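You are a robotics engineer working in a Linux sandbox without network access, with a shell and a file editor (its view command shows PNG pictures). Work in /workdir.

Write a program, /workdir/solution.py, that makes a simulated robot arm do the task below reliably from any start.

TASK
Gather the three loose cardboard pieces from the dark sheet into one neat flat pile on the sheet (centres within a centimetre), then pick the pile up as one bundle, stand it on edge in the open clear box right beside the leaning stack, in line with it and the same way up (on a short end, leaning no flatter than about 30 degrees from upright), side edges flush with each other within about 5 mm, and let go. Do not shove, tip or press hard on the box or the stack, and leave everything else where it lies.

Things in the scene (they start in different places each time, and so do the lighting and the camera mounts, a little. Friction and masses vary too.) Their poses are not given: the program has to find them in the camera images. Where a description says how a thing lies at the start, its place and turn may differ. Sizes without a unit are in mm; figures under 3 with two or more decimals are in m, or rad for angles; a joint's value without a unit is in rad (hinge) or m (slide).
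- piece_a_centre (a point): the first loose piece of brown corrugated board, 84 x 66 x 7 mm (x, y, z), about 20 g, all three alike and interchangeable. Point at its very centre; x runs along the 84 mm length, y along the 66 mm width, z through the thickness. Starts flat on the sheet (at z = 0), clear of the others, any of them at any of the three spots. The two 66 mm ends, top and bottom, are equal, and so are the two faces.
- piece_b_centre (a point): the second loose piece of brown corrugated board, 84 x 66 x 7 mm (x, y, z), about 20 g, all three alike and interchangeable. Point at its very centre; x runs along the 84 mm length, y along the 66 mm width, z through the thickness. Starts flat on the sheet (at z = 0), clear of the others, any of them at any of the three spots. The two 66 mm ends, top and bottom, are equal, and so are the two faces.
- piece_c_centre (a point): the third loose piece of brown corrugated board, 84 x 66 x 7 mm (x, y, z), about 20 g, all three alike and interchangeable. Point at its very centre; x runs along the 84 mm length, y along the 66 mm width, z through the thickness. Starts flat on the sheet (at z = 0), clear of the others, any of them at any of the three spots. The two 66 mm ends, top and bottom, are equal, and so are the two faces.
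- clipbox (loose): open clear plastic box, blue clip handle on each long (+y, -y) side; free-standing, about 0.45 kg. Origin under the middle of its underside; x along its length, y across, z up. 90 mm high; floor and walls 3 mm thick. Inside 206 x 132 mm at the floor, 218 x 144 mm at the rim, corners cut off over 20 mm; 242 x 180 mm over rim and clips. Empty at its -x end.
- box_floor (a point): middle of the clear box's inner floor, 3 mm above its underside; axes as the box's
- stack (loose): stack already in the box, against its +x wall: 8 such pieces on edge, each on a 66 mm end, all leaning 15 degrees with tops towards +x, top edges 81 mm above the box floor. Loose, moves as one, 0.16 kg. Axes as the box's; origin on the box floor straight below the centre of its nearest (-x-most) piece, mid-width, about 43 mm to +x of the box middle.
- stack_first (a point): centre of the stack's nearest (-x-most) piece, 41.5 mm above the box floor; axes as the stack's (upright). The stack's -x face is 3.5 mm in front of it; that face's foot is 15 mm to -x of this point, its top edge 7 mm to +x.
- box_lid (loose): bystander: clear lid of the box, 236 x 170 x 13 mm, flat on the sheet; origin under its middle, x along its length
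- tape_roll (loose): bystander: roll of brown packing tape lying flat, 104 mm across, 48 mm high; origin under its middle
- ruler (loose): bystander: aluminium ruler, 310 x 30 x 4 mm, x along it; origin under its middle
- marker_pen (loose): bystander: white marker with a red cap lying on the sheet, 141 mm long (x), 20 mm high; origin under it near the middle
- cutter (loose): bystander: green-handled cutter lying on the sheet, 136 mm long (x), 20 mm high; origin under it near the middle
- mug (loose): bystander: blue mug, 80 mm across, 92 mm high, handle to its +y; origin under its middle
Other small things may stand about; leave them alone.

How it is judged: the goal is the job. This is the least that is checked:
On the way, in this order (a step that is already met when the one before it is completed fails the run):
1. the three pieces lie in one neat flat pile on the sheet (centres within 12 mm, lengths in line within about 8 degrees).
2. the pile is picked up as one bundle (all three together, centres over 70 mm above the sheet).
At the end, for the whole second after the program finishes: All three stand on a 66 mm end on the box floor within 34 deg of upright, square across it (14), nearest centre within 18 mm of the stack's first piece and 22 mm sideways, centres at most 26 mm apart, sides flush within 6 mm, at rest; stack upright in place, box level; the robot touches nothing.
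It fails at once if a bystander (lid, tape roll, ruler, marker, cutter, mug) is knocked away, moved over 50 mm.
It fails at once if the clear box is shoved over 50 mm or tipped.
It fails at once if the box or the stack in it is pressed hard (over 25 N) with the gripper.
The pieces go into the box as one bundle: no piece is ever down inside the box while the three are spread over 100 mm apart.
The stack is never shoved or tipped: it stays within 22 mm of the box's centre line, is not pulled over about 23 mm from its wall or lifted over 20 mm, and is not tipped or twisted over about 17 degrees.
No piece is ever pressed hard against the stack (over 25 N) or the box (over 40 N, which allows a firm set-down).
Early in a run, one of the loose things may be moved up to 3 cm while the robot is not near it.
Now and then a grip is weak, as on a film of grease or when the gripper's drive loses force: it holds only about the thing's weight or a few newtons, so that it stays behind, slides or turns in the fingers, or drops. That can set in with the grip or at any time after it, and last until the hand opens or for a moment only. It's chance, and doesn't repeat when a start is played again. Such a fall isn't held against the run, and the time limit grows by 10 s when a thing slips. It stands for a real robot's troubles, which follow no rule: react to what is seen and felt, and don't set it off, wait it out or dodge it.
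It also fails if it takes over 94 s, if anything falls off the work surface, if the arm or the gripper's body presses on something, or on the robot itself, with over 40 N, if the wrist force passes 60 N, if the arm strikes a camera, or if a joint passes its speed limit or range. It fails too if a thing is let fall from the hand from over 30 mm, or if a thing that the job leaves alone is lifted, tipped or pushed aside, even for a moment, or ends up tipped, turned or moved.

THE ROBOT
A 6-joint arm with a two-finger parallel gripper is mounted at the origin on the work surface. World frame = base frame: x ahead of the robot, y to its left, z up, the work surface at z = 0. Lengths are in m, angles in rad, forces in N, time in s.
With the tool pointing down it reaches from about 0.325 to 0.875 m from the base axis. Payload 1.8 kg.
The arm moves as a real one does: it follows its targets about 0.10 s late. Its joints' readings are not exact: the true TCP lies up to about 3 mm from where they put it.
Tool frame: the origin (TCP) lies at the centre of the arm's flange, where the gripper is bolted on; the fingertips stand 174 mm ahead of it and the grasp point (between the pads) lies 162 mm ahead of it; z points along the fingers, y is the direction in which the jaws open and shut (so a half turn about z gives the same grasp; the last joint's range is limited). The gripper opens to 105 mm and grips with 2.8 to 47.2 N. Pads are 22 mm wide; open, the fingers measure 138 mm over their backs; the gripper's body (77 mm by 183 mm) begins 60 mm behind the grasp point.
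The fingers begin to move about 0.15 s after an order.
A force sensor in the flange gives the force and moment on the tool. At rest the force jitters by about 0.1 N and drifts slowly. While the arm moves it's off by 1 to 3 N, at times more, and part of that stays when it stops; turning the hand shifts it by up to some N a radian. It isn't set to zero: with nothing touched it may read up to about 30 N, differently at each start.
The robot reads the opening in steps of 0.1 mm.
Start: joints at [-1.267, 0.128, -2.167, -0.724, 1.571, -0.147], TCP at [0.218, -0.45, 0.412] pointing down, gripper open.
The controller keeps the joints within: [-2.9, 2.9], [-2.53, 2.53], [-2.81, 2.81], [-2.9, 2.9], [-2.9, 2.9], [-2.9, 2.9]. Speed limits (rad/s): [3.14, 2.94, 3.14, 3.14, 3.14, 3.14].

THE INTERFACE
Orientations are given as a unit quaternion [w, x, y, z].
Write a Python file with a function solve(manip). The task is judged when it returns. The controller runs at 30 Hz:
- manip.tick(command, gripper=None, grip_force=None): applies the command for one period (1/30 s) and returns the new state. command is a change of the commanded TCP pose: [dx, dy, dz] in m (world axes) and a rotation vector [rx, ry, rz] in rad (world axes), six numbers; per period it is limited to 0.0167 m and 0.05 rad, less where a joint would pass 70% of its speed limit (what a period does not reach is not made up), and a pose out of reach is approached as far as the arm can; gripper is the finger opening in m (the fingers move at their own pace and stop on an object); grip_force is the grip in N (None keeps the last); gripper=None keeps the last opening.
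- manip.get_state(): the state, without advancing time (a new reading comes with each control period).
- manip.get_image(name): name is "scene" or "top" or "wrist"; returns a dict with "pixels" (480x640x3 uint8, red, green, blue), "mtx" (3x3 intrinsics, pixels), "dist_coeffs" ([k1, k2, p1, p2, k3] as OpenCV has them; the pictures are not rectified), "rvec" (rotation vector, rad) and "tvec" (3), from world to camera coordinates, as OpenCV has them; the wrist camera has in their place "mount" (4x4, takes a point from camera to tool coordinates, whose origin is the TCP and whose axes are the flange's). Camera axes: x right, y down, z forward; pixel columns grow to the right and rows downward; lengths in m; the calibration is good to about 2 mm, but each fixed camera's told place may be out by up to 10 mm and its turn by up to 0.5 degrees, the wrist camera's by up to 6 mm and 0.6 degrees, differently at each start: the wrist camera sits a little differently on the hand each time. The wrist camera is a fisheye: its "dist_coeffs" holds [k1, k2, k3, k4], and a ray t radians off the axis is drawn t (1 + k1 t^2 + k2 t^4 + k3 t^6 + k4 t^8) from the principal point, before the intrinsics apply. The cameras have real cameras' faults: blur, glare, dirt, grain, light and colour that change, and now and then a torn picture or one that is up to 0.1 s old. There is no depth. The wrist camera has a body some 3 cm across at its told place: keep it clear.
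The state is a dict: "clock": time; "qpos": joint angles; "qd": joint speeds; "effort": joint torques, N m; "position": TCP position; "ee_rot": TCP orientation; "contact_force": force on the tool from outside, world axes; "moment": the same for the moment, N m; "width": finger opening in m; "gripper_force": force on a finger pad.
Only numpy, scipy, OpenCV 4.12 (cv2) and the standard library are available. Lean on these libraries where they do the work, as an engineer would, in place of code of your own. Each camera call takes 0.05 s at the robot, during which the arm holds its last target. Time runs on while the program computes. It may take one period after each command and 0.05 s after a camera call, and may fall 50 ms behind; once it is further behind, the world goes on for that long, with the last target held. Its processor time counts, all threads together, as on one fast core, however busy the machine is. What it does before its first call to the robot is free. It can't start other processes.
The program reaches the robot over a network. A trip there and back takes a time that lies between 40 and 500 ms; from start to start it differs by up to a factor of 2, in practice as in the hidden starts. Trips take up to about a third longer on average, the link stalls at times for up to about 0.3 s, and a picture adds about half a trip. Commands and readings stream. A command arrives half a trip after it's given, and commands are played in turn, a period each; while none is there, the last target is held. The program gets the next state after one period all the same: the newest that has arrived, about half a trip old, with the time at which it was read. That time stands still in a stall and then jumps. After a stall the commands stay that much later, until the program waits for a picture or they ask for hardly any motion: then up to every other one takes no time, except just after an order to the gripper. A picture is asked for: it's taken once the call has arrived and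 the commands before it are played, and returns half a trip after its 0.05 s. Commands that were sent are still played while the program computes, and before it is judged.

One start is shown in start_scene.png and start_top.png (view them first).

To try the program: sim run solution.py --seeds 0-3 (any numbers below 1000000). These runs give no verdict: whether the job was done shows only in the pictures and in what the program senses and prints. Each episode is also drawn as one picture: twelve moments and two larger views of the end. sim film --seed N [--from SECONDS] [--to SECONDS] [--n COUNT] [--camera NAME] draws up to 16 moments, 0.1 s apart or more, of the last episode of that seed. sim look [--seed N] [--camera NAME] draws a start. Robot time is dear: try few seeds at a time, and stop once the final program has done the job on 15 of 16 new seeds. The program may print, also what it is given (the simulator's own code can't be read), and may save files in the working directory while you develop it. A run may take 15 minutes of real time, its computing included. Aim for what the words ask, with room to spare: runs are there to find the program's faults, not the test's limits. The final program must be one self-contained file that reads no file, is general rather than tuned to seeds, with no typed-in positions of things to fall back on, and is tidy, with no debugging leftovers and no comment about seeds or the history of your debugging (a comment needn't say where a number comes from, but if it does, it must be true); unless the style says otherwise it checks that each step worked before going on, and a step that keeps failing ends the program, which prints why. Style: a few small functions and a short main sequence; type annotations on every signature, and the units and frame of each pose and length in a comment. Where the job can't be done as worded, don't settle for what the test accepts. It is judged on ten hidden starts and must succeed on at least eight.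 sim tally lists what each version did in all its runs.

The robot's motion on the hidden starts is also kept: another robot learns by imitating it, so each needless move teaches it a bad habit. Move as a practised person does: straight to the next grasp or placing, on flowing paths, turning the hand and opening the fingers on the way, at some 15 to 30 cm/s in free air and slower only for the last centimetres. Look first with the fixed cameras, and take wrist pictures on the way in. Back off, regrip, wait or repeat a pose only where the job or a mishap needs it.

View /workdir/start_scene.png

View /workdir/start_top.png

```bash
cd /workdir; ls -la; sim --help; sim run --help; sim look --help; sim film --help; nproc; python -V
```

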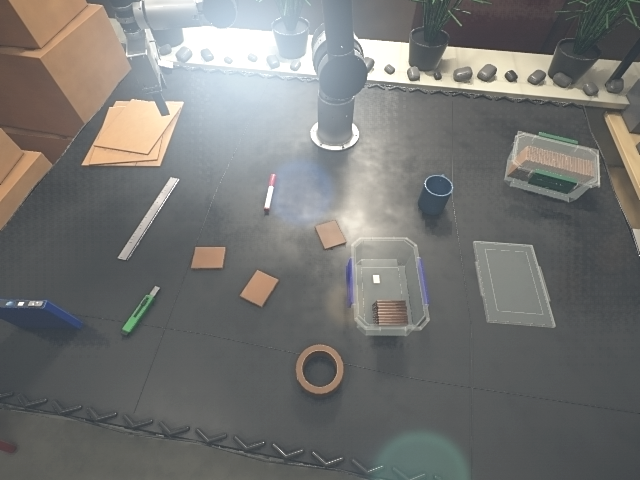

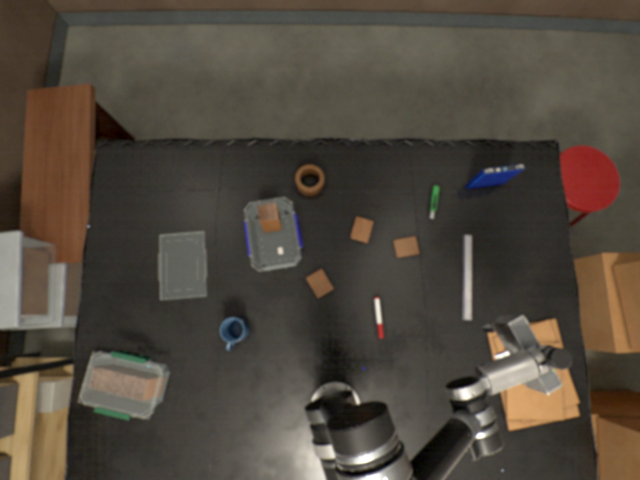

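```text
total 712
drwxr-xr-x  3 agent agent   4096 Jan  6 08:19 .
drwxr-xr-x 23 root  root    4096 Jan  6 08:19 ..
drwxr-xr-x  2 agent agent   4096 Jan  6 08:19 pics
-rw-r--r--  1 agent agent 368182 Jan  1  1970 start_scene.png
-rw-r--r--  1 agent agent 346567 Jan  1  1970 start_top.png
usage: sim [-h] {run,look,film,tally} ...

positional arguments:
  {run,look,film,tally}

options:
  -h, --help            show this help message and exit
usage: sim run [-h] [--seeds SEEDS] [--film] program

positional arguments:
  program

options:
  -h, --help     show this help message and exit
  --seeds SEEDS
  --film
usage: sim look [-h] [--seed SEED] [--camera CAMERA]

options:
  -h, --help       show this help message and exit
  --seed SEED
  --camera CAMERA
usage: sim film [-h] [--seed SEED] [--from START] [--to STOP] [--n N]
                [--camera CAMERA]

options:
  -h, --help       show this help message and exit
  --seed SEED
  --from START
  --to STOP
  --n N
  --camera CAMERA
4
Python 3.13.15
```

```bash
cd /workdir; for s in 0 1 2 3; do sim look --seed $s; done; sim look --seed 0 --camera wrist; sim look --seed 0 --camera top; ls pics; sim tally
```

```text
picture: /workdir/pics/look_1.png
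picture: /workdir/pics/look_2.png
picture: /workdir/pics/look_3.png
picture: /workdir/pics/look_4.png
picture: /workdir/pics/look_5.png
picture: /workdir/pics/look_6.png
look_1.png
look_2.png
look_3.png
look_4.png
look_5.png
look_6.png
no runs yet
```

```bash
cd /workdir; python -c "
import cv2,numpy as np
ims=[cv2.imread(f'pics/look_{i}.png') for i in range(1,7)]
print([i.shape for i in ims])
cv2.imwrite('m.png',np.vstack([np.hstack(ims[:3]),np.hstack(ims[3:])]))"
```

View /workdir/m.png

```text
[(480, 640, 3), (480, 640, 3), (480, 640, 3), (480, 640, 3), (480, 640, 3), (480, 640, 3)]
```

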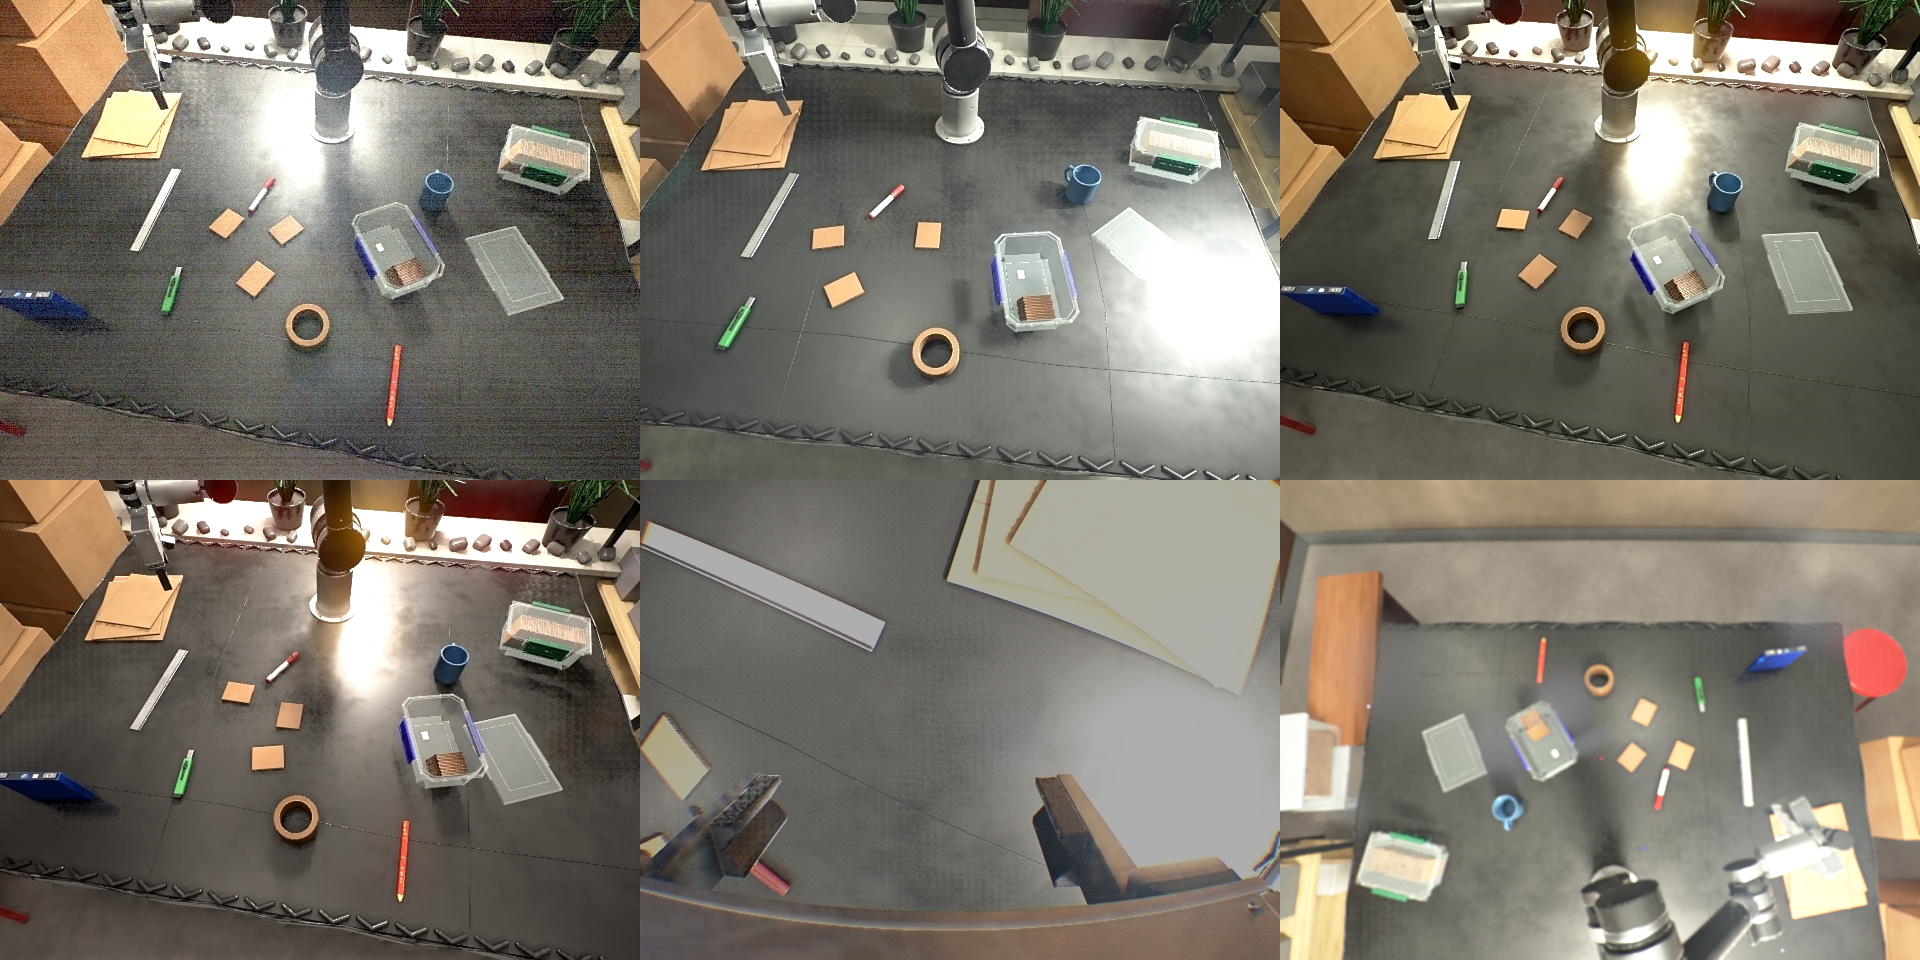

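```bash
cd /workdir; mkdir -p data; cat > probe.py <<'E'
import numpy as np, pickle, time
from scipy.spatial.transform import Rotation as R
def solve(m):
    log=[];ims=[]
    s=m.get_state(); print(s)
    for n in ('scene','top','wrist'):
        im=m.get_image(n); s=m.get_state(); ims.append((n,im,s)); print(n,s['clock'],{k:np.round(v,4).tolist() for k,v in im.items() if k!='pixels'})
    p=np.array(s['position']); r=R.from_quat(s['ee_rot'],scalar_first=True); print(r.as_matrix())
    def go(p1,r1,T,g=None):
        nonlocal p,r
        p0,r0=p.copy(),r; rv=(r1*r0.inv()).as_rotvec(); n=int(T*30)
        for i in range(1,n+1):
            u=i/n; u=u**3*(10-15*u+6*u*u)
            pn=p0+u*(np.array(p1)-p0); rn=R.from_rotvec(u*rv)*r0
            s=m.tick(np.r_[pn-p,(rn*r.inv()).as_rotvec()],g); p,r=pn,rn; log.append((p.copy(),r.as_quat(),s))
    def shot():
        go(p,r,.4); im=m.get_image('wrist'); s=m.get_state(); ims.append(('wrist',im,s)); print('shot',s['clock'],s['position'])
    r0=r
    go([.45,-.12,.42],r0,2.5); shot()
    go([.45,-.12,.32],R.from_euler('z',.8)*r0,1.5,.08); shot()
    go([.5,.2,.40],R.from_euler('z',1.2)*r0,2.5,.066); shot()
    go([.5,.2,.45],R.from_euler('y',.5)*R.from_euler('z',1.2)*r0,1.5); shot()
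    go([.5,.1,.45],R.from_euler('x',.5)*R.from_euler('z',1.2)*r0,1.5); shot()
    pickle.dump((log,ims),open(f'data/probe_{int(time.time()*1000)}.pkl','wb'))
E
sim run probe.py --seeds 0; ls data
```

```text
seed 0: ran (14.12 s)
  peaks (forces smoothed over 0.04 s; joint_speed as a share of its limit): {'wrist_N': 0.75, 'joint_speed': 0.38}
  printed:
    {'clock': 0.0, 'qpos': array([-1.2667013 ,  0.12880666, -2.16789151, -0.72374166,  1.57080142,
           -0.14670342]), 'qd': array([ 1.51079186e-03, -8.69165528e-04, -2.33135389e-03, -7.18680541e-04,
           -2.43420264e-03,  6.76626182e-05]), 'effort': array([ 2.09477889e-03, -2.55731258e+01,  1.92459986e+01, -3.28752589e+00,
           -3.38559642e-03,  1.70064194e-03]), 'position': array([ 0.21779306, -0.44985539,  0.41158283]), 'ee_rot': array([-7.03271144e-04,  8.47255178e-01, -5.31184993e-01, -8.19763883e-04]), 'contact_force': array([  6.5281581 ,  12.48395516, -20.90659487]), 'moment': array([ 0.38763308, -0.02604507,  0.10603241]), 'gripper_force': 0.0, 'width': 0.105376}
    scene 0.1333 {'mtx': [[348.6667, 0.0, 319.8333], [0.0, 348.6667, 239.8333], [0.0, 0.0, 1.0]], 'dist_coeffs': [0.0, 0.0, 0.0, 0.0, 0.0], 'rvec': [1.7643, 2.0754, -0.5727], 'tvec': [0.0366, -0.3933, 1.2558]}
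    top 0.2917 {'mtx': [[332.2857, 0.0, 325.7857], [0.0, 332.2857, 260.6429], [0.0, 0.0, 1.0]], 'dist_coeffs': [-0.0284, 0.0, 0.0, 0.0, 0.0], 'rvec': [2.1164, -2.1377, 0.1967], 'tvec': [0.0306, 0.5127, 1.1078]}
    wrist 0.4583 {'mtx': [[419.3, 0.0, 319.5], [0.0, 419.0, 239.5], [0.0, 0.0, 1.0]], 'dist_coeffs': [-0.012, 0.0, 0.0, 0.0], 'mount': [[-0.0002, -0.9642, -0.2652, 0.0714], [1.0, -0.0004, 0.0005, 0.0258], [-0.0006, -0.2652, 0.9642, 0.0208], [0.0, 0.0, 0.0, 1.0]]}
    [[ 4.35680270e-01 -9.00101266e-01 -6.43308727e-04]
     [-9.00098954e-01 -4.35680627e-01  2.06524072e-03]
     [-2.13920294e-03 -3.20743124e-04 -9.99997660e-01]]
    shot 3.525 [ 0.44999929 -0.12025242  0.42094209]
    shot 5.5917 [ 0.45018368 -0.12033377  0.32076906]
    shot 8.6583 [0.50006853 0.19972054 0.40090569]
    shot 10.725 [0.49995861 0.20008052 0.45064282]
    shot 12.7917 [0.50018545 0.09978023 0.45082631]
seed 0 drawn, picture: /workdir/pics/film_1_0.png
1 run
probe_1799223717210.pkl
```

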